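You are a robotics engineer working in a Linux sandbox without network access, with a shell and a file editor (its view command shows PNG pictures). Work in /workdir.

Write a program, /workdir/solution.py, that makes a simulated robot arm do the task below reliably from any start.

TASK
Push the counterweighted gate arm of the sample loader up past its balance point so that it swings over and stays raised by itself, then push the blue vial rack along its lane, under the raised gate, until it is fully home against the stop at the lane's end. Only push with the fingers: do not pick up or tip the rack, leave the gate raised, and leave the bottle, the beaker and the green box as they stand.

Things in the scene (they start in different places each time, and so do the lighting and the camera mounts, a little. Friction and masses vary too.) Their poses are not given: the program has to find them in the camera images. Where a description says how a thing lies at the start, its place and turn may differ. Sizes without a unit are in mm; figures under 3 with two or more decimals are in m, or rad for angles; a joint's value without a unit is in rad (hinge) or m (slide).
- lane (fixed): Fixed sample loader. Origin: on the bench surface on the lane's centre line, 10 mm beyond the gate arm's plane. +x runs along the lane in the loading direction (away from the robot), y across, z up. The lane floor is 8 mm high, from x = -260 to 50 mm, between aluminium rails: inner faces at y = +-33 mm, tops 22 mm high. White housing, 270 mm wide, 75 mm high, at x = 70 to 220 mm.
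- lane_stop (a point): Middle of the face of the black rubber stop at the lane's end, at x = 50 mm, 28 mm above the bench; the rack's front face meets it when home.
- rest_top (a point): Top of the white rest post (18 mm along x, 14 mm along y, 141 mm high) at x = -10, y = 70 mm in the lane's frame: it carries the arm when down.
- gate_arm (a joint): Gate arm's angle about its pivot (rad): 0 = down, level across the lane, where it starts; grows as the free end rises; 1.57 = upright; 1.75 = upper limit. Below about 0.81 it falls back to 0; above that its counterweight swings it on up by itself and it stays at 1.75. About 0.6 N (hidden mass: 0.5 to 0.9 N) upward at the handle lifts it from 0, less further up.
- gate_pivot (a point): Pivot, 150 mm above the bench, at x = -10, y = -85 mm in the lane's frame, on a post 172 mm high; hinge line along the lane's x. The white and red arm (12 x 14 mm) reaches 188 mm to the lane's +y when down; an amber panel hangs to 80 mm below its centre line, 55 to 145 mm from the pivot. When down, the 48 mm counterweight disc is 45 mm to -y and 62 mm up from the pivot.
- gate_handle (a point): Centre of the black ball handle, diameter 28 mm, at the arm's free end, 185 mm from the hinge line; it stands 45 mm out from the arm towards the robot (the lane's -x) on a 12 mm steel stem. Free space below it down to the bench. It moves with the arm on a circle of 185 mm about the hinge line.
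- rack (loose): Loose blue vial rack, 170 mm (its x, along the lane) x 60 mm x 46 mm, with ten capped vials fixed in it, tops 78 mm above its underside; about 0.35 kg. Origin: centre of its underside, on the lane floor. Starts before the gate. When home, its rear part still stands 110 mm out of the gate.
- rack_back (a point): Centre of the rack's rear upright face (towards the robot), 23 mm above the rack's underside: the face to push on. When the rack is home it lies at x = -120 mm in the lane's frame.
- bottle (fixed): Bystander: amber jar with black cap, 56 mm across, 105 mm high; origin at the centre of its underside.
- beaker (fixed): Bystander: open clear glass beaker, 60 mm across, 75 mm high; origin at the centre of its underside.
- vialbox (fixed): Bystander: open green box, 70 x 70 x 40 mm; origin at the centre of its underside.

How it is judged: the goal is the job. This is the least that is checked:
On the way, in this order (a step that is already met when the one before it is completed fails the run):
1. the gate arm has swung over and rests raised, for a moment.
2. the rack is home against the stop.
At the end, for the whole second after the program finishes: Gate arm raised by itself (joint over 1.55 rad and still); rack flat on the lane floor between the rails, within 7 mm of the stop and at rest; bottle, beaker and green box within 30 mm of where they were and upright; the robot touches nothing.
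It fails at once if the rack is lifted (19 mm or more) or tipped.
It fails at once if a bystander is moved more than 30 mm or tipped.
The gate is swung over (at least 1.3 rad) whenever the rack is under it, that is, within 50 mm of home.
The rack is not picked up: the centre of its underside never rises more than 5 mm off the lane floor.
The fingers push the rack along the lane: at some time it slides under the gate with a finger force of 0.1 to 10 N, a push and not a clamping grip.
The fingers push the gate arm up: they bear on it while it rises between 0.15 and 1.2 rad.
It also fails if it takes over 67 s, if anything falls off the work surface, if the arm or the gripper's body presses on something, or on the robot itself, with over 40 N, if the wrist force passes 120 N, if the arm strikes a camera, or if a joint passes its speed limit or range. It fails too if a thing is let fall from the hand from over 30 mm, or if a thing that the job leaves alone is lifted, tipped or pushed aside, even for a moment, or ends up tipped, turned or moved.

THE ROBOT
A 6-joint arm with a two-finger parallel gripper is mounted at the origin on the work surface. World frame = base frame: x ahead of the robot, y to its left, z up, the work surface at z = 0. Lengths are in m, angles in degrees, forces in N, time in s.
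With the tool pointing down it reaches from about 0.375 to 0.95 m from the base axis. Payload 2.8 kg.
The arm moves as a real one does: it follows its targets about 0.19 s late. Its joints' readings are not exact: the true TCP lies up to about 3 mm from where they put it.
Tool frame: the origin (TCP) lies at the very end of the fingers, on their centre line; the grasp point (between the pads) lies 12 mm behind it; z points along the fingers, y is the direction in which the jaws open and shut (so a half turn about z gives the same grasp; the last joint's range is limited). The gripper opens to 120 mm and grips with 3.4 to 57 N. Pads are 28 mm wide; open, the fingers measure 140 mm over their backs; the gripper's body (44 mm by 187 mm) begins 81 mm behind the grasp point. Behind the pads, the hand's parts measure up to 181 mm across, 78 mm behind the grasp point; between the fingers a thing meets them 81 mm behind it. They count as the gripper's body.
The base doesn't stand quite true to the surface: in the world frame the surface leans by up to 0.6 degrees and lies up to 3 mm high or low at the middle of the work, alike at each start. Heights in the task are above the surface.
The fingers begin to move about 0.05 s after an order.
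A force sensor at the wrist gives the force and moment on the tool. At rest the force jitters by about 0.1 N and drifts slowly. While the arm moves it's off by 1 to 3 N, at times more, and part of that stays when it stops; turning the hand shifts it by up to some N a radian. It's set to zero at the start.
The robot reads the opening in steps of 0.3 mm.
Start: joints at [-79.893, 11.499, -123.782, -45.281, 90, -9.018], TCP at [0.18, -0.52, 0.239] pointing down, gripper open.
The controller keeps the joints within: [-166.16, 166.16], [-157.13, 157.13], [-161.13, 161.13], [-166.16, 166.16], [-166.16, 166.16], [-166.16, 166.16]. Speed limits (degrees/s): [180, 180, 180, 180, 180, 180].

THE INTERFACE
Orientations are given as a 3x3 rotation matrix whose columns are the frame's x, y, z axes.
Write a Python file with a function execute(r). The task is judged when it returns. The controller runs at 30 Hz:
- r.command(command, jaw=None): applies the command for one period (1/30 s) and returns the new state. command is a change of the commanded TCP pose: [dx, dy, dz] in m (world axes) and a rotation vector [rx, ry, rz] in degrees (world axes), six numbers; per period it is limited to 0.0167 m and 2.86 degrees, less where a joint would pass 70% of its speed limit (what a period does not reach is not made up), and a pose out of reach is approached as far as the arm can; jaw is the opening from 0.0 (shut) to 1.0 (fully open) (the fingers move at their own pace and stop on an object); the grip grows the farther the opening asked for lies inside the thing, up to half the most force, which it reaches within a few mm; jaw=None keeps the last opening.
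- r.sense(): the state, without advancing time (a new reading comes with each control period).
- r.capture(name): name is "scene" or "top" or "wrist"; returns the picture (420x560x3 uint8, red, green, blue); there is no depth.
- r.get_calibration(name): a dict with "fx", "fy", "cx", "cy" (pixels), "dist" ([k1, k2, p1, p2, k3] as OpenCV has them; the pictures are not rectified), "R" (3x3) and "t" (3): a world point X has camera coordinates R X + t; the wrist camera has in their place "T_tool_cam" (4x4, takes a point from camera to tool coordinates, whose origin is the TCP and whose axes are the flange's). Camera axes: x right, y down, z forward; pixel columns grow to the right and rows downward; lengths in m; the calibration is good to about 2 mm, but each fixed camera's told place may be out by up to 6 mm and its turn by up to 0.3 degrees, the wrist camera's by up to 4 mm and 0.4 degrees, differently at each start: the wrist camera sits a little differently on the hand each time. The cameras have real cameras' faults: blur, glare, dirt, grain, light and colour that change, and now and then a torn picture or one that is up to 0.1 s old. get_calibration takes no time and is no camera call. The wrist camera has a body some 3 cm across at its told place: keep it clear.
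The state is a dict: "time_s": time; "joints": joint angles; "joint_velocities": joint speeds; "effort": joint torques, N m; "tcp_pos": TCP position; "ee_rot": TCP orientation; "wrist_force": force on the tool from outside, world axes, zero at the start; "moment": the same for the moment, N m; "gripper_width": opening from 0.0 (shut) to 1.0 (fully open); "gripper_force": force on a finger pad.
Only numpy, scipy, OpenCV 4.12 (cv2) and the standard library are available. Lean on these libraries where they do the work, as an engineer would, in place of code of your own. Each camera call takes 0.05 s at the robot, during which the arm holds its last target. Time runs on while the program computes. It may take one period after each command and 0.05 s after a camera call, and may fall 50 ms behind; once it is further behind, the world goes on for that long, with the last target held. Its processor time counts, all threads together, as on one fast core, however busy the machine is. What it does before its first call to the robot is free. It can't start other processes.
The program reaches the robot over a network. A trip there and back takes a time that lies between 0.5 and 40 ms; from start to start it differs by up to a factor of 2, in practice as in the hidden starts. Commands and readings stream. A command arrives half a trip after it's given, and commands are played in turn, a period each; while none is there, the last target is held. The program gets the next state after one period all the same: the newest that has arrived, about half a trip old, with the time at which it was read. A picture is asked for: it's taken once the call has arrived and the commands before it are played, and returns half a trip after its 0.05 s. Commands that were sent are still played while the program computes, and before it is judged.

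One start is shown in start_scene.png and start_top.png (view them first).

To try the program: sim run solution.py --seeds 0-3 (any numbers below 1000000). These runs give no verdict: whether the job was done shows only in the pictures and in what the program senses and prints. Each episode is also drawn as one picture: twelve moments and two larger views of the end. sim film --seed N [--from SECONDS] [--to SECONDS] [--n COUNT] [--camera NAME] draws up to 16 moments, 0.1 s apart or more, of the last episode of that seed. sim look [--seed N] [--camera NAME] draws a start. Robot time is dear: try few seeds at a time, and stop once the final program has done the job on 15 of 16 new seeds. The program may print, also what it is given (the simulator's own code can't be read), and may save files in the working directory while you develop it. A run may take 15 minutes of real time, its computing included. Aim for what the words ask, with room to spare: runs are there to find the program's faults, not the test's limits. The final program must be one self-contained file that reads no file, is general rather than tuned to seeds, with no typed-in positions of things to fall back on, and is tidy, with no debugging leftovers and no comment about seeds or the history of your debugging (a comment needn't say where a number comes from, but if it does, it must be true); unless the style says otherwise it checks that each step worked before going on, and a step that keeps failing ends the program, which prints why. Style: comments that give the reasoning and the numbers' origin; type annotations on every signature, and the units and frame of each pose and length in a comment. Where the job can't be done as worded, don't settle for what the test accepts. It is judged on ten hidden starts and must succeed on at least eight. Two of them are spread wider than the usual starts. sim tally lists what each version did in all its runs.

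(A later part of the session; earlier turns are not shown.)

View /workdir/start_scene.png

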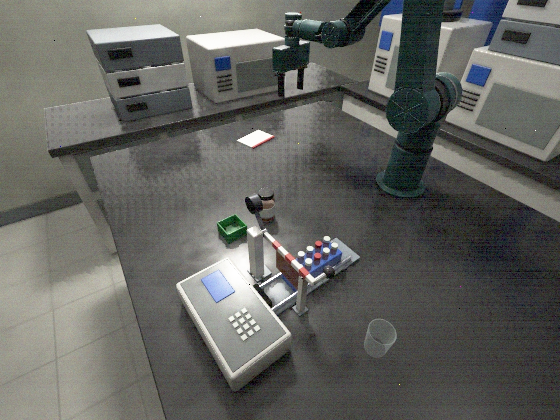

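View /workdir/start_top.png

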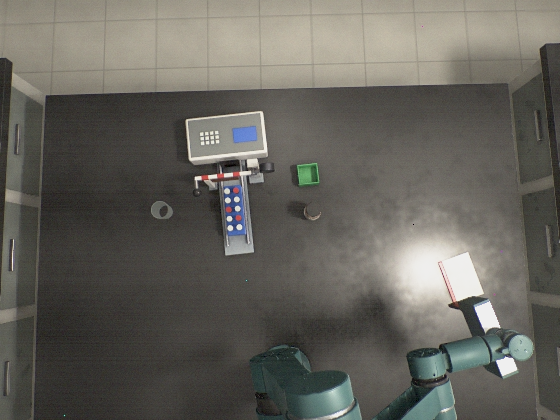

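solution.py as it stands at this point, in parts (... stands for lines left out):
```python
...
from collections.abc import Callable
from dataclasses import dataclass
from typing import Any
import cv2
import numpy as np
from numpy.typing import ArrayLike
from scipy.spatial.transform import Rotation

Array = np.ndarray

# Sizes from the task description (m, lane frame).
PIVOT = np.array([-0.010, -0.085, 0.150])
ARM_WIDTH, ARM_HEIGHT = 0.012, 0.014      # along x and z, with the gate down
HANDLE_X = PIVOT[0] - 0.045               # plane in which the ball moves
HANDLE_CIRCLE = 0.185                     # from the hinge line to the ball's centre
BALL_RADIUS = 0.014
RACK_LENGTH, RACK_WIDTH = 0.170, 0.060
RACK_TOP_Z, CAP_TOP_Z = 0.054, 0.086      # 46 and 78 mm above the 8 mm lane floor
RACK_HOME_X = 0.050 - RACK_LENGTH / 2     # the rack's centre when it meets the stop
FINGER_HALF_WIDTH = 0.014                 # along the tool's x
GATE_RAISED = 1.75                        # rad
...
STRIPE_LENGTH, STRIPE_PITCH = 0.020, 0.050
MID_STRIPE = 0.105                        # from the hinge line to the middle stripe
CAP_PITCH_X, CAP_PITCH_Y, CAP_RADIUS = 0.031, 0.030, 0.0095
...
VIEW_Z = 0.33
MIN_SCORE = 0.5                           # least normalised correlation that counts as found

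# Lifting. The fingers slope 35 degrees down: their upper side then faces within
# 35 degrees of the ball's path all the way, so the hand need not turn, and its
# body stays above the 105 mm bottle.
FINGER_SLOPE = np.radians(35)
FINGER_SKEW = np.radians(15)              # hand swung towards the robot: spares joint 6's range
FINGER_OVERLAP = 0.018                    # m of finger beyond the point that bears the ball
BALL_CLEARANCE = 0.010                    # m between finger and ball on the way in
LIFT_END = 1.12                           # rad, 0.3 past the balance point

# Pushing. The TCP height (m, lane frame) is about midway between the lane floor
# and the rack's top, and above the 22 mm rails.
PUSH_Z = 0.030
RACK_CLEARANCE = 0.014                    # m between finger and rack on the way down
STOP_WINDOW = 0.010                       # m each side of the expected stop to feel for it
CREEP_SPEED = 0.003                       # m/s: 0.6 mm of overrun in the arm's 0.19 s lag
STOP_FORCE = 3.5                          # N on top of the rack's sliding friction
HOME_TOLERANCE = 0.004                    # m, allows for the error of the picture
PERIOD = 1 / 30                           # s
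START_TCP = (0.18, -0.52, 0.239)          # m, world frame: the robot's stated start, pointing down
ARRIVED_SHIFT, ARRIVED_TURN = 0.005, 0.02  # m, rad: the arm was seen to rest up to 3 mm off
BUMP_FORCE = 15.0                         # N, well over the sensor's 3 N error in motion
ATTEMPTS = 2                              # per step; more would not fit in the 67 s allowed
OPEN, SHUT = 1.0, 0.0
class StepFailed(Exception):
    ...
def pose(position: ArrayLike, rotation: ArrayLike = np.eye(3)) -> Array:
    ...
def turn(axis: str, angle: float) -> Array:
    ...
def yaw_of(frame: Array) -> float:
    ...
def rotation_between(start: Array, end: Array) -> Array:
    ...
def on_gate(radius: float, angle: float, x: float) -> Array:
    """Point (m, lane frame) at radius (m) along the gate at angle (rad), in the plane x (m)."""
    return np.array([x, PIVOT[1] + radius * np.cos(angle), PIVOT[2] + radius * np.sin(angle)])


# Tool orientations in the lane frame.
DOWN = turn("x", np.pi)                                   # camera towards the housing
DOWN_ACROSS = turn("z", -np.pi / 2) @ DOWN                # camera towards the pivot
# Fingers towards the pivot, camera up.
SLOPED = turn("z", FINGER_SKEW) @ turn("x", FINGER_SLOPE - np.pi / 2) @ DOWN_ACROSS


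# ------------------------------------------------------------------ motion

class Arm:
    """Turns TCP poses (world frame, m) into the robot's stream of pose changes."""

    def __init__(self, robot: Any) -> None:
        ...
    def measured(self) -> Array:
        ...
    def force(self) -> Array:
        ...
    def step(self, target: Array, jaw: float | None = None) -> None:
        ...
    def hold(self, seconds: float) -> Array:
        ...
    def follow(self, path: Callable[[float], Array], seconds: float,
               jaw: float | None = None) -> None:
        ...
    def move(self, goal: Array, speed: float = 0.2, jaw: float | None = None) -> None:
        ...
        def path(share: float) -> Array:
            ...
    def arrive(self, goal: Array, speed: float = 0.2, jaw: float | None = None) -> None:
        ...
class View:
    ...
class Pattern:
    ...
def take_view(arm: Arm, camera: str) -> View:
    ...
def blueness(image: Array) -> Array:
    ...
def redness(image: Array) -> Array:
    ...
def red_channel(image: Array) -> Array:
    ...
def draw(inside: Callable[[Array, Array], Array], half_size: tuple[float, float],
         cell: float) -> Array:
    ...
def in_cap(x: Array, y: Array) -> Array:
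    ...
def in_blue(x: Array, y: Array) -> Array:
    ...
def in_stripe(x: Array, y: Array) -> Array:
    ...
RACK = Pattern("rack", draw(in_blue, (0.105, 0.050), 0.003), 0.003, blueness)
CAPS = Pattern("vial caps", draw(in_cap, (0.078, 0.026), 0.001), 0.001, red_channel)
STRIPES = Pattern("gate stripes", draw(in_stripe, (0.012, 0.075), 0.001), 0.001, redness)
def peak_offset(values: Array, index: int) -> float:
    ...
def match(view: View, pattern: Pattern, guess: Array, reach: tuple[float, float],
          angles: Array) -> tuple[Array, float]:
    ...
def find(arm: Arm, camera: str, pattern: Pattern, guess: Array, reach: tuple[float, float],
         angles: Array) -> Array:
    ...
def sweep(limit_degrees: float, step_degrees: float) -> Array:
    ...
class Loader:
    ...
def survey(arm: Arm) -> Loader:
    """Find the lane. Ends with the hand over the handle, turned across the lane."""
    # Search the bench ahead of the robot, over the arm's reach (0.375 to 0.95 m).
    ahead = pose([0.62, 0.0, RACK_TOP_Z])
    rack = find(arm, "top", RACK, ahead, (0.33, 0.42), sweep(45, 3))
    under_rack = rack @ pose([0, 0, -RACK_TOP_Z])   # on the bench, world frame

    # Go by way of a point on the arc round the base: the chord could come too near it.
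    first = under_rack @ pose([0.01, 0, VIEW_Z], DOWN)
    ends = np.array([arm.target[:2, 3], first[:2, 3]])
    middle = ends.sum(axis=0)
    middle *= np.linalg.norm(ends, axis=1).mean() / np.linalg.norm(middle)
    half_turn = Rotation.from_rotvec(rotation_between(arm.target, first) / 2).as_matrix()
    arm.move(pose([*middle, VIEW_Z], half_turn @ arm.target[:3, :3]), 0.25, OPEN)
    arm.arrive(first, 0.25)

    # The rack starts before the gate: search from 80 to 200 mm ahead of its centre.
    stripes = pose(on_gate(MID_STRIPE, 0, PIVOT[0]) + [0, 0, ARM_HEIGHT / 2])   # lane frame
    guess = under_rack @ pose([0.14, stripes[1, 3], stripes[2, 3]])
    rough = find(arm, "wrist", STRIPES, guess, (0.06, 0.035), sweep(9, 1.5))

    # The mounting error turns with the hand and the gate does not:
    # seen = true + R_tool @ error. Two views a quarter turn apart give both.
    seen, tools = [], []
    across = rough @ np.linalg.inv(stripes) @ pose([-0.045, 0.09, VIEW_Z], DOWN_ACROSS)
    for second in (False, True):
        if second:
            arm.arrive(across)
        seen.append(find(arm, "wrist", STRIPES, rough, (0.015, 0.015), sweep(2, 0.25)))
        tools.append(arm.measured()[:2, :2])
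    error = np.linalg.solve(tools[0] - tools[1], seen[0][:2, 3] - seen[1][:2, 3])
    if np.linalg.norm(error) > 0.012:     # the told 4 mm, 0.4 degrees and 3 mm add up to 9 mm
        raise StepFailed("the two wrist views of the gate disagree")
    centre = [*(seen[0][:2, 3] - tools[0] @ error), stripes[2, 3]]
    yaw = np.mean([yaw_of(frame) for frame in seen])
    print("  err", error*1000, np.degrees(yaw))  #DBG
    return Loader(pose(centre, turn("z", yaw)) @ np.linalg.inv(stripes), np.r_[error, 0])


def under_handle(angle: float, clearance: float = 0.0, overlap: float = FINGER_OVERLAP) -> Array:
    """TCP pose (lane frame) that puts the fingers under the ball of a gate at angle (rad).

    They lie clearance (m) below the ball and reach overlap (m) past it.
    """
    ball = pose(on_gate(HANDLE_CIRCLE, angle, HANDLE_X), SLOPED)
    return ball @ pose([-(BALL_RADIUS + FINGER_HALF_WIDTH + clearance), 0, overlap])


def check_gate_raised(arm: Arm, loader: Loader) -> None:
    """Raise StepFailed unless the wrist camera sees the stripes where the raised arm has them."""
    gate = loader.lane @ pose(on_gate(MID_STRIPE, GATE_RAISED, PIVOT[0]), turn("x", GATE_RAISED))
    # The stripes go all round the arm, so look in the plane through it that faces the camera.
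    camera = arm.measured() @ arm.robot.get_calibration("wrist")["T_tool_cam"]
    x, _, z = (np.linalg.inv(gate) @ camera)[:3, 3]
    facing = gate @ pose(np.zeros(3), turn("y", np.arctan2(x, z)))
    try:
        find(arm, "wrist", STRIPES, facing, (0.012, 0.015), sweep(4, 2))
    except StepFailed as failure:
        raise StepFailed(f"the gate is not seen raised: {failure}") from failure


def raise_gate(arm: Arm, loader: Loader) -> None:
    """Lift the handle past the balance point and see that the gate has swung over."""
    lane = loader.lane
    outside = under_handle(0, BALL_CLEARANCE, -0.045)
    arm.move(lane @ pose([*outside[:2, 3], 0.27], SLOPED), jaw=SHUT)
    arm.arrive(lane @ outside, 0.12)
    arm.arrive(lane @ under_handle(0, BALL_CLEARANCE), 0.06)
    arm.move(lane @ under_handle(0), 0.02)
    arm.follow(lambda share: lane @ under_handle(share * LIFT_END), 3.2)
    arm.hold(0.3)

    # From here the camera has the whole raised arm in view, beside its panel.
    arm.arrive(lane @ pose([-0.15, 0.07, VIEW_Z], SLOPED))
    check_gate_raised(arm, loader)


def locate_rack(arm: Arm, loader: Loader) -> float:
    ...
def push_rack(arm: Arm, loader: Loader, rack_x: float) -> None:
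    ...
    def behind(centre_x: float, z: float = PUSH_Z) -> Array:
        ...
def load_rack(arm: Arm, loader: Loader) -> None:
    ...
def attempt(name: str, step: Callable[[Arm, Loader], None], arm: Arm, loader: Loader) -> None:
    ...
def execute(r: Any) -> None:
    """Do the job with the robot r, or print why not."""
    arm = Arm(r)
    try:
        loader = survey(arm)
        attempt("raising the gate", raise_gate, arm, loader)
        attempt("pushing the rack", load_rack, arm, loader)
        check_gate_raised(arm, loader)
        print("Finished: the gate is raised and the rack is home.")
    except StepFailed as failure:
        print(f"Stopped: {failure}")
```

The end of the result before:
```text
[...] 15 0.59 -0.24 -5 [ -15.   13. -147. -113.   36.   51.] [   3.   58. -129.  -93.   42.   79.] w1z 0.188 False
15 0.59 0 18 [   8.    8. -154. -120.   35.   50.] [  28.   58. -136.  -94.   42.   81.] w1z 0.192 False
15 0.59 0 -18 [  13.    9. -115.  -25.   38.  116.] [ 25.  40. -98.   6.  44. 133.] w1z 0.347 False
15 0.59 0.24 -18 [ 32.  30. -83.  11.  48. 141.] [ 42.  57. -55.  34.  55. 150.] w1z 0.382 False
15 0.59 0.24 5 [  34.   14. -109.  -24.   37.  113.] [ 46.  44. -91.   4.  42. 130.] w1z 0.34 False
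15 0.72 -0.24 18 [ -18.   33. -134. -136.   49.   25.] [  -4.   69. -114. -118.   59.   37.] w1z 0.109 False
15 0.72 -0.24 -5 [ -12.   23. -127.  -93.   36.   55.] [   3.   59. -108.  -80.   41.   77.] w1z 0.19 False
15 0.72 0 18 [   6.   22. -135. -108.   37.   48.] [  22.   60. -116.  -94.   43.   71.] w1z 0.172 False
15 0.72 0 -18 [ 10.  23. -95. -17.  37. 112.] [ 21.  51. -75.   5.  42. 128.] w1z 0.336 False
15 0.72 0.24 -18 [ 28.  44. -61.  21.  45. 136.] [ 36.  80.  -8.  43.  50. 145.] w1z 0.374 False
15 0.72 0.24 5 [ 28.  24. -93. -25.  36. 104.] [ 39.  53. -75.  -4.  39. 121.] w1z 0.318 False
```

```bash
cd /workdir; python3 - <<'E'
s=open('solution.py').read()
def rep(a,b):
    global s
    assert s.count(a)==1,a
    s=s.replace(a,b)
rep('''# Fingers towards the pivot, camera up.
SLOPED = turn("z", FINGER_SKEW) @ turn("x", FINGER_SLOPE - np.pi / 2) @ DOWN_ACROSS
''','''SLOPED = turn("x", FINGER_SLOPE - np.pi / 2) @ DOWN_ACROSS  # fingers towards the pivot, camera up
''')
rep('''FINGER_SKEW = np.radians(15)              # hand swung towards the robot: spares joint 6's range
''','''MAX_SKEW = np.radians(15)                 # keeps the hand's body 30 mm from the gate arm's end
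''')
old=s[s.index("def under_handle("):s.index("def check_gate_raised")]
rep(old,'''def lifting_orientation(lane: Array) -> Array:
    """Tool orientation (lane frame) for the lift, given the lane's pose in the world frame.

    The hand is skewed towards lying square to the robot's own arm. Otherwise a lane
    far to the left takes joint 6 near its limit, and one far to the right brings
    the wrist down towards the bystanders.
    """
    bearing = np.arctan2(lane[1, 3], lane[0, 3])
    return turn("z", np.clip((bearing - yaw_of(lane)) / 2, -MAX_SKEW, MAX_SKEW)) @ SLOPED


def under_handle(lane: Array, angle: float, clearance: float = 0.0,
                 overlap: float = FINGER_OVERLAP) -> Array:
    """TCP pose (world frame) that puts the fingers under the ball of a gate at angle (rad).

    They lie clearance (m) below the ball and reach overlap (m) past it.
    """
    ball = lane @ pose(on_gate(HANDLE_CIRCLE, angle, HANDLE_X), lifting_orientation(lane))
    return ball @ pose([-(BALL_RADIUS + FINGER_HALF_WIDTH + clearance), 0, overlap])


''')
old=s[s.index("    outside = under_handle(0"):s.index("    check_gate_raised(arm, loader)\n\n\ndef locate")]
rep(old,'''    # Come down beside the ball, with the fingertips 45 mm short of it, then slide under.
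    outside = under_handle(lane, 0, BALL_CLEARANCE, -0.045)
    arm.move(pose([0, 0, 0.12]) @ outside, jaw=SHUT)
    arm.arrive(outside, 0.12)
    arm.arrive(under_handle(lane, 0, BALL_CLEARANCE), 0.06)
    arm.move(under_handle(lane, 0), 0.02)
    arm.follow(lambda share: under_handle(lane, share * LIFT_END), 3.2)
    arm.hold(0.3)

    # From here the camera has the whole raised arm in view, beside its panel.
    arm.arrive(lane @ pose([-0.13, 0.07, VIEW_Z], lifting_orientation(lane)))
''')
rep("    # From here","    # From here")
open('solution.py','w').write(s)
k=open('kin2.py').read()
k=k[:k.index('for sk in')]+'''
for x in(.57,.72):
  for y,yaw in((-.24,18),(-.24,-5),(0,18),(0,0),(0,-18),(.24,-18),(.24,5)):
    lane=pose([x,y,0],turn('z',np.radians(yaw)));Q=[];Z=[];c=0
    for T in(under_handle(lane,0,.01,-.045),under_handle(lane,0,.01),under_handle(lane,1.12),lane@pose([-.13,.07,.33],lifting_orientation(lane))):
        q,k=ik(T,np.radians([20,30,-110,-50,45,110]));Q.append(np.degrees(q));Z.append(fk(p,q)[2][2]);c=max(c,k)
    q,_=ik(lane@pose([-.235,0,.126],DOWN),np.radians([0,0,-140,-50,90,0]))
    print(x,y,yaw,np.min(Q,0).round(),np.max(Q,0).round(),'w1z',round(min(Z),3),c>1e-8,'push',np.degrees(q).round())
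'''
open('kin2.py','w').write(k)
E
python3 kin2.py;cat solution.py tail.py > dev.py; for s in 129 116; do sim run dev.py --seeds $s; done; sim film --seed 129 --from 9 --to 16 --n 12 --camera wrist
```

```text
1 [ 0.072  0.361  0.339  0.217  0.05  -0.089] 0.12862734275070348 1.6392384917421639
-1 [0.33  0.419 0.369 0.2   0.086 0.24 ] 2.017874756177207e-11 1.205443080423696e-15
0.57 -0.24 18 [ -17.   14. -147. -113.   35.   58.] [   1.   55. -132.  -94.   40.   86.] w1z 0.205 False push [ -53.   22. -142.  -74.   90.  -71.]
0.57 -0.24 -5 [ -14.    2. -129.  -57.   35.   91.] [   3.   40. -119.  -31.   38.  117.] w1z 0.301 False push [ -46.   18. -152.  -80.   90.  -41.]
0.57 0 18 [  10.   -5. -135.  -58.   35.   92.] [  28.   36. -125.  -27.   39.  120.] w1z 0.308 False push [ -26.   16. -160.  -85.   90.  -44.]
0.57 0 0 [  12.    2. -123.  -34.   37.  110.] [  27.   36. -110.   -3.   43.  131.] w1z 0.341 False push [ -15.   15. -163.  -88.   90.  -15.]
0.57 0 -18 [  12.   11. -112.  -17.   40.  124.] [ 25.  39. -95.  12.  47. 139.] w1z 0.362 False push [  -2.   16. -160.  -85.   90.   16.]
0.57 0.24 -18 [ 33.  28. -86.  10.  49. 142.] [ 42.  55. -59.  33.  54. 150.] w1z 0.384 False push [  31.   22. -142.  -74.   90.   49.]
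0.57 0.24 5 [  34.   16. -105.  -14.   40.  123.] [ 46.  43. -87.  12.  46. 137.] w1z 0.358 False push [  21.   18. -152.  -80.   90.   16.]
0.72 -0.24 18 [ -13.   24. -123.  -87.   35.   63.] [   1.   55. -107.  -74.   38.   86.] w1z 0.211 False push [ -41.   30. -122.  -62.   90.  -59.]
0.72 -0.24 -5 [ -11.   20. -108.  -43.   35.   92.] [  2.  49. -94. -27.  37. 113.] w1z 0.294 False push [ -34.   26. -131.  -67.   90.  -29.]
0.72 0 18 [   8.   15. -117.  -52.   35.   88.] [  22.   46. -104.  -35.   37.  111.] w1z 0.287 False push [ -18.   24. -136.  -70.   90.  -36.]
0.72 0 0 [   9.   19. -101.  -27.   36.  106.] [ 22.  48. -87.  -7.  40. 125.] w1z 0.326 False push [ -10.   23. -139.  -72.   90.  -10.]
0.72 0 -18 [ 10.  28. -88.  -7.  39. 121.] [ 20.  53. -67.  13.  44. 134.] w1z 0.352 False push [  -2.   24. -136.  -70.   90.   16.]
0.72 0.24 -18 [ 28.  44. -61.  21.  45. 136.] [ 35.  80.  -8.  43.  50. 144.] w1z 0.374 False push [  24.   30. -122.  -62.   90.   42.]
0.72 0.24 5 [ 28.  30. -84.  -8.  38. 116.] [ 38.  55. -64.  10.  43. 131.] w1z 0.344 False push [  15.   26. -131.  -67.   90.   10.]
seed 129: ran (33.08 s, 0.07 s of it while the program computed)
  peaks (forces smoothed over 0.04 s; joint_speed as a share of its limit): {'wrist_N': 9.19, 'joint_speed': 0.48}
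  printed:
      rack 0.84 [ 539.4 -148.7   54. ] 9.00 t=0.2
      gate stripes 0.97 [ 638.6 -115.1  157. ] 9.00 t=3.3
      gate stripes 0.97 [ 638.5 -115.2  157. ] 9.25 t=3.6
      gate stripes 0.94 [ 642.3 -111.3  157. ] 9.25 t=6.1
      err [-3.76273994 -0.5266685 ] 9.25
      gate stripes 0.74 [ 661.3 -236.2  245. ] -150.18 t=15.7
    raising the gate: done
      vial caps 0.90 [ 541.1 -150.9   86. ] 9.25 t=18.6
      rack lane [-111.88924066    0.48404278]
      stop True -0.19999999999972123 [-1.22248995 -0.1119572   0.56300568] [-0.76360065 -0.14323147  1.6621766 ] 28.4
      vial caps 0.94 [ 617.  -138.2   86. ] 8.50 t=31.4
      rack lane [-34.96205001   0.83195878]
    pushing the rack: done
      gate stripes 0.63 [ 658.7 -236.2  240.8] -159.06 t=31.7
    Finished: the gate is raised and the rack is home.
    id 23185 J [ -80.    2. -142.  -94.   35.  -41.] [  12.   43. -109.  -27.   90.  112.]
seed 129 drawn, picture: /workdir/pics/film_11_129.png
1 run
seed 116: ran (33.04 s, 0.08 s of it while the program computed)
  peaks (forces smoothed over 0.04 s; joint_speed as a share of its limit): {'wrist_N': 10.84, 'joint_speed': 0.52}
  printed:
      rack 0.87 [522.4  16.8  54. ] 9.00 t=0.2
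      gate stripes 0.96 [633.3  50.7 157. ] 10.50 t=3.8
      gate stripes 0.96 [633.3  50.7 157. ] 10.25 t=4.1
      gate stripes 0.94 [631.5  46.8 157. ] 10.25 t=6.5
      err [ 3.00186201 -0.52632681] 10.25
      gate stripes 0.81 [652.7 -71.4 250.6] -146.93 t=16.0
    raising the gate: done
      vial caps 0.85 [531.8  11.8  86. ] 10.25 t=18.8
      rack lane [-116.84669708   -0.23977582]
      stop True -1.099999999999747 [-1.51110758 -0.16679618 -0.10143971] [-1.3289182  -0.12624071 -0.09008661] 28.425
      vial caps 0.91 [612.7  26.1  86. ] 9.50 t=31.4
      rack lane [-34.6062423   -0.53344226]
    pushing the rack: done
      gate stripes 0.71 [655.1 -68.8 242. ] -158.05 t=31.7
    Finished: the gate is raised and the rack is home.
    id 5574 J [ -80.   -2. -150. -103.   35.  -23.] [  27.   45. -102.  -11.   90.  123.]
seed 116 drawn, picture: /workdir/pics/film_12_116.png
1 run
picture: /workdir/pics/part_3_129.png
```

View /workdir/pics/part_3_129.png

```bash
cd /workdir; sed -i '/#DBG/d' solution.py; python3 - <<'E'
s=open('solution.py').read()
def rep(a,b):
    global s
    assert s.count(a)==1,a
    s=s.replace(a,b)
old=s[s.index("    seen, tools = [], []"):s.index("    error = np.linalg.solve")]
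rep(old,'''    def sight() -> tuple[Array, Array]:
        """Pose of the stripes (world frame, m) and the tool's x and y axes in plan."""
        found = find(arm, "wrist", STRIPES, rough, (0.015, 0.015), sweep(2, 0.25))
        return found, arm.measured()[:2, :2]

    seen_along, tool_along = sight()
    arm.arrive(rough @ np.linalg.inv(stripes) @ pose([-0.045, 0.09, VIEW_Z], DOWN_ACROSS))
    seen_across, tool_across = sight()
''')
rep("np.linalg.solve(tools[0] - tools[1], seen[0][:2, 3] - seen[1][:2, 3])","np.linalg.solve(tool_along - tool_across, seen_along[:2, 3] - seen_across[:2, 3])")
rep("(seen[0][:2, 3] - tools[0] @ error)","(seen_along[:2, 3] - tool_along @ error)")
rep("np.mean([yaw_of(frame) for frame in seen])","(yaw_of(seen_along) + yaw_of(seen_across)) / 2")
rep("PIVOT = np.array([-0.010, -0.085, 0.150])\nARM_WIDTH, ARM_HEIGHT = 0.012, 0.014      # along x and z, with the gate down","PIVOT = np.array([-0.010, -0.085, 0.150])\nARM_WIDTH, ARM_HEIGHT = 0.012, 0.014      # the gate arm's, along x and z when it is down")
open('solution.py','w').write(s)
E
cat solution.py > fault.py; cat >> fault.py <<'E'

_rg=raise_gate;_n=[0,0];_pr=push_rack
def raise_gate(a,l):
    global LIFT_END
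    LIFT_END=.35 if _n[0]==0 else 1.12;_n[0]+=1;_rg(a,l)
def push_rack(a,l,x):
    global STOP_FORCE
    STOP_FORCE=-9 if _n[1]==0 else 3.5;_n[1]+=1;_pr(a,l,x)
E
sim run fault.py --seeds 2; sed -n '/steps$/,$p' solution.py
```

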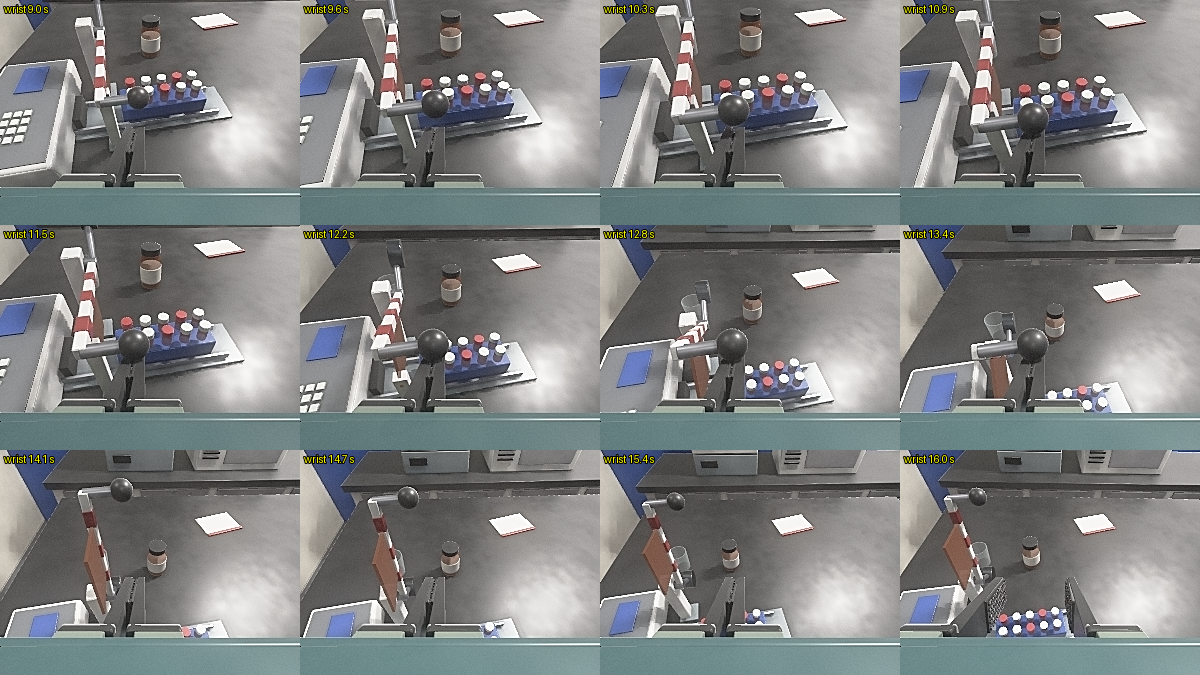

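```text
seed 2: ran (54.13 s, 0.07 s of it while the program computed)
  peaks (forces smoothed over 0.04 s; joint_speed as a share of its limit): {'wrist_N': 8.24, 'joint_speed': 0.53}
  printed:
    raising the gate, attempt 1: the gate is not seen raised: no gate stripes where expected in the wrist picture (score 0.00)
    raising the gate: done
    pushing the rack, attempt 1: the rack is 7 mm from the stop
    pushing the rack: done
    Finished: the gate is raised and the rack is home.
seed 2 drawn, picture: /workdir/pics/film_13_2.png
1 run
# ------------------------------------------------------------------- steps

@dataclass
class Loader:
    """What the survey found."""
    lane: Array             # pose of the lane in the world frame, m
    camera_error: Array     # how far off the wrist camera sees things: m, tool axes


def survey(arm: Arm) -> Loader:
    """Find the lane. Ends with the hand over the handle, turned across the lane."""
    # Search the bench ahead of the robot, over the arm's reach (0.375 to 0.95 m).
    ahead = pose([0.62, 0.0, RACK_TOP_Z])
    rack = find(arm, "top", RACK, ahead, (0.33, 0.42), sweep(45, 3))
    under_rack = rack @ pose([0, 0, -RACK_TOP_Z])   # on the bench, world frame

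    # Go by way of a point on the arc round the base: the chord could come too near it.
    first = under_rack @ pose([0.01, 0, VIEW_Z], DOWN)
    ends = np.array([arm.target[:2, 3], first[:2, 3]])
    middle = ends.sum(axis=0)
    middle *= np.linalg.norm(ends, axis=1).mean() / np.linalg.norm(middle)
    half_turn = Rotation.from_rotvec(rotation_between(arm.target, first) / 2).as_matrix()
    arm.move(pose([*middle, VIEW_Z], half_turn @ arm.target[:3, :3]), 0.25, OPEN)
    arm.arrive(first, 0.25)

    # The rack starts before the gate: search from 80 to 200 mm ahead of its centre.
    stripes = pose(on_gate(MID_STRIPE, 0, PIVOT[0]) + [0, 0, ARM_HEIGHT / 2])   # lane frame
    guess = under_rack @ pose([0.14, stripes[1, 3], stripes[2, 3]])
    rough = find(arm, "wrist", STRIPES, guess, (0.06, 0.035), sweep(9, 1.5))

    # The mounting error turns with the hand and the gate does not:
    # seen = true + R_tool @ error. Two views a quarter turn apart give both.
    def sight() -> tuple[Array, Array]:
        """Pose of the stripes (world frame, m) and the tool's x and y axes in plan."""
        found = find(arm, "wrist", STRIPES, rough, (0.015, 0.015), sweep(2, 0.25))
        return found, arm.measured()[:2, :2]

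    seen_along, tool_along = sight()
    arm.arrive(rough @ np.linalg.inv(stripes) @ pose([-0.045, 0.09, VIEW_Z], DOWN_ACROSS))
    seen_across, tool_across = sight()
    error = np.linalg.solve(tool_along - tool_across, seen_along[:2, 3] - seen_across[:2, 3])
    if np.linalg.norm(error) > 0.012:     # the told 4 mm, 0.4 degrees and 3 mm add up to 9 mm
        raise StepFailed("the two wrist views of the gate disagree")
    centre = [*(seen_along[:2, 3] - tool_along @ error), stripes[2, 3]]
    yaw = (yaw_of(seen_along) + yaw_of(seen_across)) / 2
    return Loader(pose(centre, turn("z", yaw)) @ np.linalg.inv(stripes), np.r_[error, 0])


def lifting_orientation(lane: Array) -> Array:
    """Tool orientation (lane frame) for the lift, given the lane's pose in the world frame.

    The hand is skewed towards lying square to the robot's own arm. Otherwise a lane
    far to the left takes joint 6 near its limit, and one far to the right brings
    the wrist down towards the bystanders.
    """
    bearing = np.arctan2(lane[1, 3], lane[0, 3])
    return turn("z", np.clip((bearing - yaw_of(lane)) / 2, -MAX_SKEW, MAX_SKEW)) @ SLOPED


def under_handle(lane: Array, angle: float, clearance: float = 0.0,
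                 overlap: float = FINGER_OVERLAP) -> Array:
    """TCP pose (world frame) that puts the fingers under the ball of a gate at angle (rad).

    They lie clearance (m) below the ball and reach overlap (m) past it.
    """
    ball = lane @ pose(on_gate(HANDLE_CIRCLE, angle, HANDLE_X), lifting_orientation(lane))
    return ball @ pose([-(BALL_RADIUS + FINGER_HALF_WIDTH + clearance), 0, overlap])


def check_gate_raised(arm: Arm, loader: Loader) -> None:
    """Raise StepFailed unless the wrist camera sees the stripes where the raised arm has them."""
    gate = loader.lane @ pose(on_gate(MID_STRIPE, GATE_RAISED, PIVOT[0]), turn("x", GATE_RAISED))
    # The stripes go all round the arm, so look in the plane through it that faces the camera.
    camera = arm.measured() @ arm.robot.get_calibration("wrist")["T_tool_cam"]
    x, _, z = (np.linalg.inv(gate) @ camera)[:3, 3]
    facing = gate @ pose(np.zeros(3), turn("y", np.arctan2(x, z)))
    try:
        find(arm, "wrist", STRIPES, facing, (0.012, 0.015), sweep(4, 2))
    except StepFailed as failure:
        raise StepFailed(f"the gate is not seen raised: {failure}") from failure


def raise_gate(arm: Arm, loader: Loader) -> None:
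    """Lift the handle past the balance point and see that the gate has swung over."""
    lane = loader.lane
    # Come down beside the ball, with the fingertips 45 mm short of it, then slide under.
    outside = under_handle(lane, 0, BALL_CLEARANCE, -0.045)
    arm.move(pose([0, 0, 0.12]) @ outside, jaw=SHUT)
    arm.arrive(outside, 0.12)
    arm.arrive(under_handle(lane, 0, BALL_CLEARANCE), 0.06)
    arm.move(under_handle(lane, 0), 0.02)
    arm.follow(lambda share: under_handle(lane, share * LIFT_END), 3.2)
    arm.hold(0.3)

    # From here the camera has the whole raised arm in view, beside its panel.
    arm.arrive(lane @ pose([-0.13, 0.07, VIEW_Z], lifting_orientation(lane)))
    check_gate_raised(arm, loader)


def locate_rack(arm: Arm, loader: Loader) -> float:
    """Look down on the lane; return the x of the rack's centre (m, lane frame)."""
    arm.arrive(loader.lane @ pose([-0.11, 0.02, VIEW_Z], DOWN), jaw=OPEN)
    # The search covers the lane from its near end to a little past the stop.
    caps = find(arm, "wrist", CAPS, loader.lane @ pose([-0.11, 0, CAP_TOP_Z]),
                (0.09, 0.015), sweep(3, 0.75))
    centre = caps[:3, 3] - arm.measured()[:3, :3] @ loader.camera_error
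    return float((np.linalg.inv(loader.lane) @ np.r_[centre, 1])[0])


def push_rack(arm: Arm, loader: Loader, rack_x: float) -> None:
    """Push the rack, now centred at rack_x (m, lane frame), until the stop is felt."""
    def behind(centre_x: float, z: float = PUSH_Z) -> Array:
        """TCP pose (world frame) that touches a rack centred at centre_x (m, lane frame)."""
        return loader.lane @ pose([centre_x - RACK_LENGTH / 2 - FINGER_HALF_WIDTH, 0, z], DOWN)

    # Come down behind the rack, meet it gently and slide it until just short of the stop.
    x = RACK_HOME_X - STOP_WINDOW
    meet = min(rack_x, x)
    arm.arrive(behind(meet - RACK_CLEARANCE, CAP_TOP_Z + 0.04), jaw=SHUT)
    arm.arrive(behind(meet - RACK_CLEARANCE), 0.07)
    arm.move(behind(meet), 0.02)
    arm.move(behind(x), 0.04)
    arm.hold(0.3)

    # The force at rest holds the sensor's offset and the rack's friction.
    along, resting = loader.lane[:3, 0], arm.hold(0.2)
    felt = False
    while not felt and x < RACK_HOME_X + STOP_WINDOW:
        x += CREEP_SPEED * PERIOD
        arm.step(behind(x))
        felt = (resting - arm.force()) @ along > STOP_FORCE
    arm.step(behind(x - 0.001))           # takes back what the arm has yet to follow
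    arm.move(behind(x - 0.02), 0.04)
    arm.move(behind(x - 0.02, CAP_TOP_Z + 0.04), 0.15)
    if not felt:
        raise StepFailed("the stop was not felt")


def load_rack(arm: Arm, loader: Loader) -> None:
    """Push the rack home and see that it is there."""
    push_rack(arm, loader, locate_rack(arm, loader))
    gap = RACK_HOME_X - locate_rack(arm, loader)
    if abs(gap) > HOME_TOLERANCE:
        raise StepFailed(f"the rack is {gap * 1000:.0f} mm from the stop")


def attempt(name: str, step: Callable[[Arm, Loader], None], arm: Arm, loader: Loader) -> None:
    """Run a step, again if it fails; the last failure is passed on."""
    for number in range(1, ATTEMPTS + 1):
        try:
            step(arm, loader)
            print(f"{name}: done")
            return
        except StepFailed as failure:
            print(f"{name}, attempt {number}: {failure}")
            # Draw the fingers out along their own line, then rise clear of everything.
            arm.move(arm.target @ pose([0, 0, -0.06]), 0.1)
            arm.move(pose([*arm.target[:2, 3], max(VIEW_Z, arm.target[2, 3])], arm.target[:3, :3]))
    raise StepFailed(f"{name} failed {ATTEMPTS} times")


def execute(r: Any) -> None:
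    """Do the job with the robot r, or print why not."""
    arm = Arm(r)
    try:
        loader = survey(arm)
        attempt("raising the gate", raise_gate, arm, loader)
        attempt("pushing the rack", load_rack, arm, loader)
        check_gate_raised(arm, loader)
        print("Finished: the gate is raised and the rack is home.")
    except StepFailed as failure:
        print(f"Stopped: {failure}")
```

```bash
cd /workdir; python3 - <<'E'
s=open('solution.py').read()
a='''        raise StepFailed(f"the rack is {gap * 1000:.0f} mm from the stop")
'''
s=s.replace(a,a+'''    print(f"gap seen between rack and stop: {gap * 1000:.1f} mm")
''')
open('solution.py','w').write(s)
E
sim run solution.py --seeds 500-503 && sim run solution.py --seeds 504-507
```

```text
seed 500: ran (33.64 s, 0.07 s of it while the program computed)
  peaks (forces smoothed over 0.04 s; joint_speed as a share of its limit): {'wrist_N': 9.97, 'joint_speed': 0.53}
  printed:
    raising the gate: done
    gap seen between rack and stop: -1.8 mm
    pushing the rack: done
    Finished: the gate is raised and the rack is home.
seed 501: ran (33.37 s, 0.07 s of it while the program computed)
  peaks (forces smoothed over 0.04 s; joint_speed as a share of its limit): {'wrist_N': 10.69, 'joint_speed': 0.52}
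  printed:
    raising the gate: done
    gap seen between rack and stop: -0.2 mm
    pushing the rack: done
    Finished: the gate is raised and the rack is home.
seed 502: ran (33.39 s, 0.07 s of it while the program computed)
  peaks (forces smoothed over 0.04 s; joint_speed as a share of its limit): {'wrist_N': 8.74, 'joint_speed': 0.53}
  printed:
    raising the gate: done
    gap seen between rack and stop: -0.6 mm
    pushing the rack: done
    Finished: the gate is raised and the rack is home.
seed 503: ran (32.2 s, 0.08 s of it while the program computed)
  peaks (forces smoothed over 0.04 s; joint_speed as a share of its limit): {'wrist_N': 9.14, 'joint_speed': 0.51}
  printed:
    raising the gate: done
    gap seen between rack and stop: 0.0 mm
    pushing the rack: done
    Finished: the gate is raised and the rack is home.
seed 500 drawn, picture: /workdir/pics/film_17_500.png
seed 501 drawn, picture: /workdir/pics/film_17_501.png
seed 502 drawn, picture: /workdir/pics/film_17_502.png
seed 503 drawn, picture: /workdir/pics/film_17_503.png
4 run
seed 504: ran (32.18 s, 0.07 s of it while the program computed)
  peaks (forces smoothed over 0.04 s; joint_speed as a share of its limit): {'wrist_N': 7.55, 'joint_speed': 0.49}
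  printed:
    raising the gate: done
    gap seen between rack and stop: -0.2 mm
    pushing the rack: done
    Finished: the gate is raised and the rack is home.
seed 505: ran (33.41 s, 0.07 s of it while the program computed)
  peaks (forces smoothed over 0.04 s; joint_speed as a share of its limit): {'wrist_N': 9.39, 'joint_speed': 0.52}
  printed:
    raising the gate: done
    gap seen between rack and stop: -0.9 mm
    pushing the rack: done
    Finished: the gate is raised and the rack is home.
seed 506: ran (33.35 s, 0.07 s of it while the program computed)
  peaks (forces smoothed over 0.04 s; joint_speed as a share of its limit): {'wrist_N': 9.63, 'joint_speed': 0.53}
  printed:
    raising the gate: done
    gap seen between rack and stop: -0.2 mm
    pushing the rack: done
    Finished: the gate is raised and the rack is home.
seed 507: ran (32.88 s, 0.07 s of it while the program computed)
  peaks (forces smoothed over 0.04 s; joint_speed as a share of its limit): {'wrist_N': 9.79, 'joint_speed': 0.5}
  printed:
    raising the gate: done
    gap seen between rack and stop: -0.7 mm
    pushing the rack: done
    Finished: the gate is raised and the rack is home.
seed 504 drawn, picture: /workdir/pics/film_21_504.png
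seed 505 drawn, picture: /workdir/pics/film_21_505.png
seed 506 drawn, picture: /workdir/pics/film_21_506.png
seed 507 drawn, picture: /workdir/pics/film_21_507.png
4 run
```

```bash
cd /workdir; sim run solution.py --seeds 508-511 | grep -v drawn; sim run solution.py --seeds 512-515 | grep -v drawn; python3 - <<'E'
import cv2,glob,numpy as np
T=[]
for s in range(500,516):
    im=cv2.imread(glob.glob(f'pics/film_*_{s}.png')[0])
    t=np.hstack([im[0:225,0:300],im[450:675,900:1200],cv2.resize(im[675:,:600],(300,225),interpolation=cv2.INTER_AREA)])
    T.append(t)
for k in(0,1):cv2.imwrite(f'e{k}.png',np.vstack([np.hstack(T[i:i+2]) for i in range(8*k,8*k+8,2)]))
E
sim tally
```

View /workdir/e0.png

View /workdir/e1.png

```text
seed 508: ran (33.24 s, 0.07 s of it while the program computed)
  peaks (forces smoothed over 0.04 s; joint_speed as a share of its limit): {'wrist_N': 10.07, 'joint_speed': 0.54}
  printed:
    raising the gate: done
    gap seen between rack and stop: -1.1 mm
    pushing the rack: done
    Finished: the gate is raised and the rack is home.
seed 509: ran (32.99 s, 0.07 s of it while the program computed)
  peaks (forces smoothed over 0.04 s; joint_speed as a share of its limit): {'wrist_N': 9.26, 'joint_speed': 0.54}
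  printed:
    raising the gate: done
    gap seen between rack and stop: -0.7 mm
    pushing the rack: done
    Finished: the gate is raised and the rack is home.
seed 510: ran (33.14 s, 0.07 s of it while the program computed)
  peaks (forces smoothed over 0.04 s; joint_speed as a share of its limit): {'wrist_N': 8.93, 'joint_speed': 0.52}
  printed:
    raising the gate: done
    gap seen between rack and stop: -0.9 mm
    pushing the rack: done
    Finished: the gate is raised and the rack is home.
seed 511: ran (33.4 s, 0.07 s of it while the program computed)
  peaks (forces smoothed over 0.04 s; joint_speed as a share of its limit): {'wrist_N': 9.97, 'joint_speed': 0.51}
  printed:
    raising the gate: done
    gap seen between rack and stop: -0.8 mm
    pushing the rack: done
    Finished: the gate is raised and the rack is home.
4 run
seed 512: ran (33.86 s, 0.07 s of it while the program computed)
  peaks (forces smoothed over 0.04 s; joint_speed as a share of its limit): {'wrist_N': 9.87, 'joint_speed': 0.53}
  printed:
    raising the gate: done
    gap seen between rack and stop: -0.6 mm
    pushing the rack: done
    Finished: the gate is raised and the rack is home.
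seed 513: ran (33.28 s, 0.07 s of it while the program computed)
  peaks (forces smoothed over 0.04 s; joint_speed as a share of its limit): {'wrist_N': 10.79, 'joint_speed': 0.54}
  printed:
    raising the gate: done
    gap seen between rack and stop: -1.0 mm
    pushing the rack: done
    Finished: the gate is raised and the rack is home.
seed 514: ran (33.52 s, 0.07 s of it while the program computed)
  peaks (forces smoothed over 0.04 s; joint_speed as a share of its limit): {'wrist_N': 10.27, 'joint_speed': 0.54}
  printed:
    raising the gate: done
    gap seen between rack and stop: -1.7 mm
    pushing the rack: done
    Finished: the gate is raised and the rack is home.
seed 515: ran (32.53 s, 0.07 s of it while the program computed)
  peaks (forces smoothed over 0.04 s; joint_speed as a share of its limit): {'wrist_N': 9.1, 'joint_speed': 0.5}
  printed:
    raising the gate: done
    gap seen between rack and stop: -1.6 mm
    pushing the rack: done
    Finished: the gate is raised and the rack is home.
4 run
version 1, survey.py: 2 runs, on seeds 1-2; peak wrist force 2 N, highest fall 0 mm
version 2, dev.py: 1 runs, on seeds 1; peak wrist force 12 N, highest fall 0 mm
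version 3, dev.py: 4 runs, on seeds 113,119,121,139; peak wrist force 10 N, highest fall 0 mm
version 4, dev.py: 3 runs, on seeds 113,132,139; peak wrist force 10 N, highest fall 0 mm
version 5, dev.py: 2 runs, on seeds 116,129; peak wrist force 11 N, highest fall 0 mm
version 6, fault.py: 1 runs, on seeds 2; peak wrist force 8 N, highest fall 0 mm
version 7, solution.py as it stands: 16 runs, on seeds 500-515; peak wrist force 11 N, highest fall 0 mm
```

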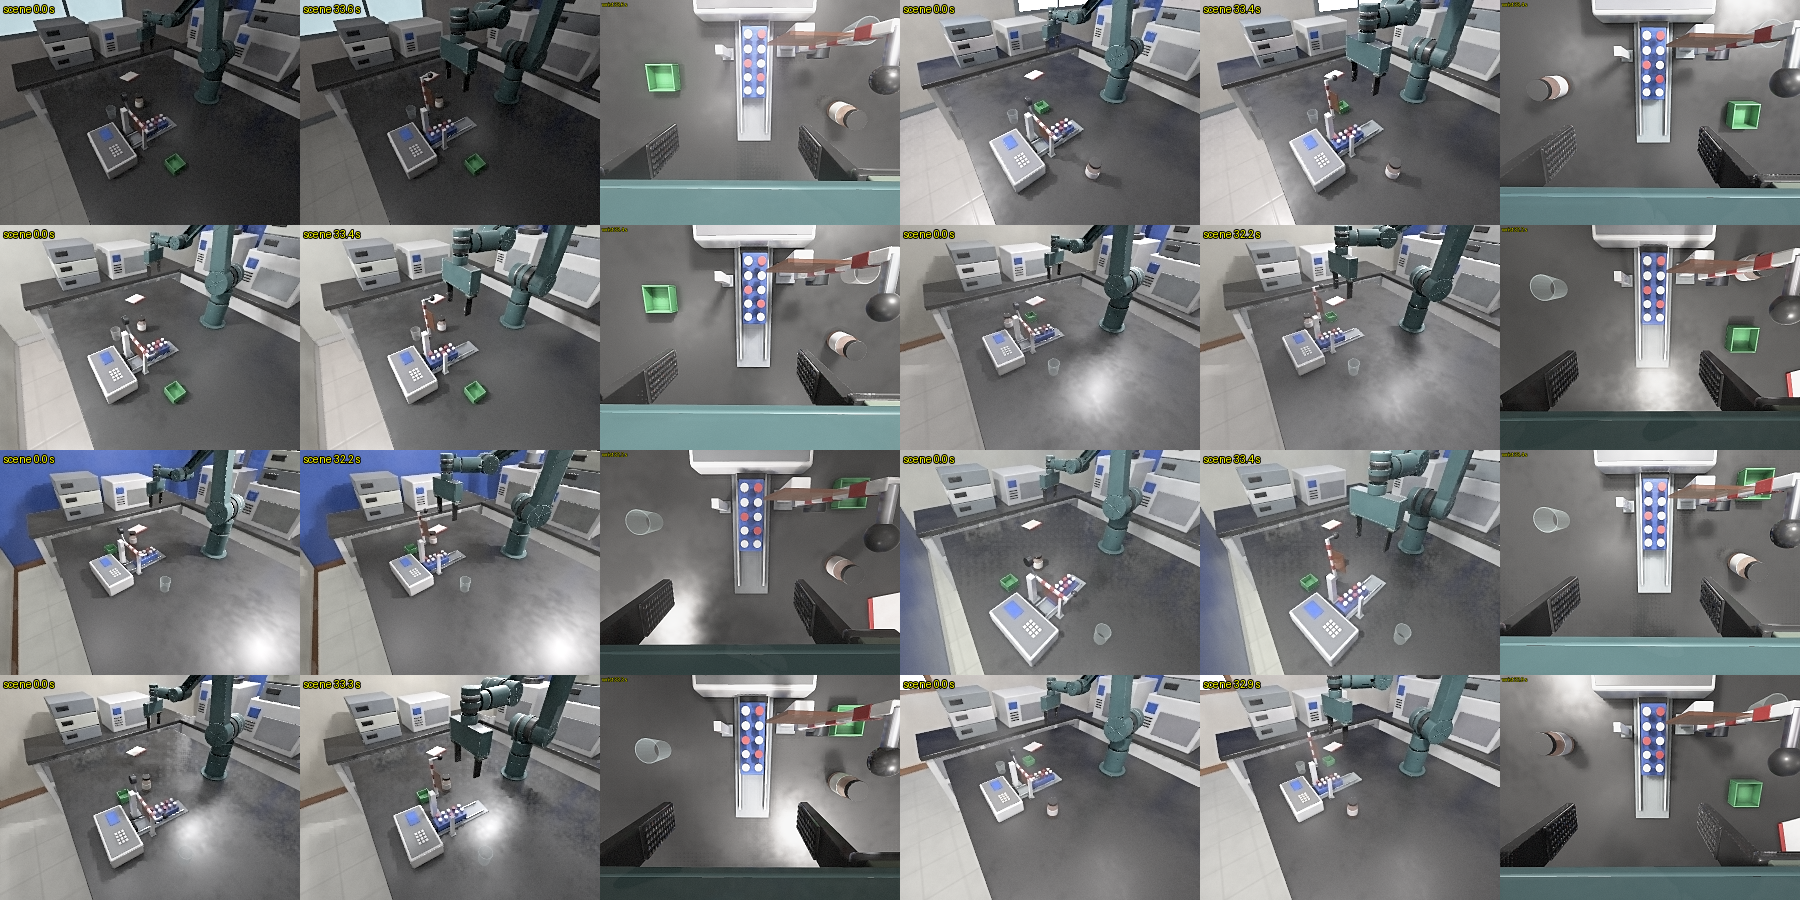

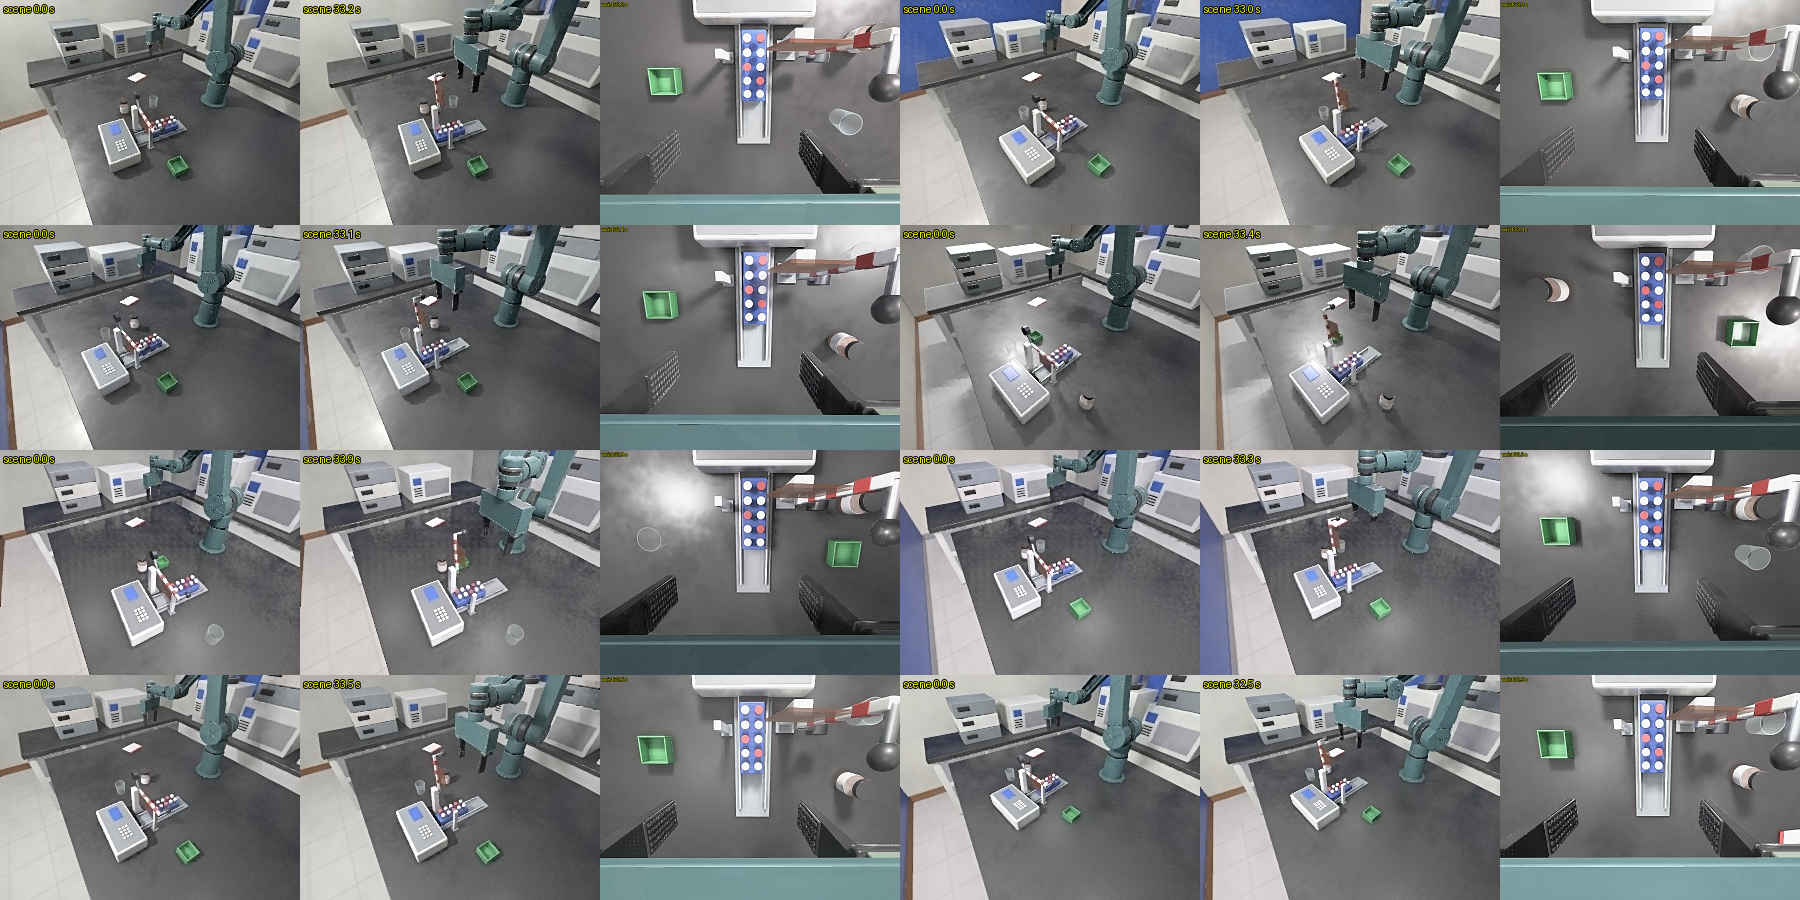

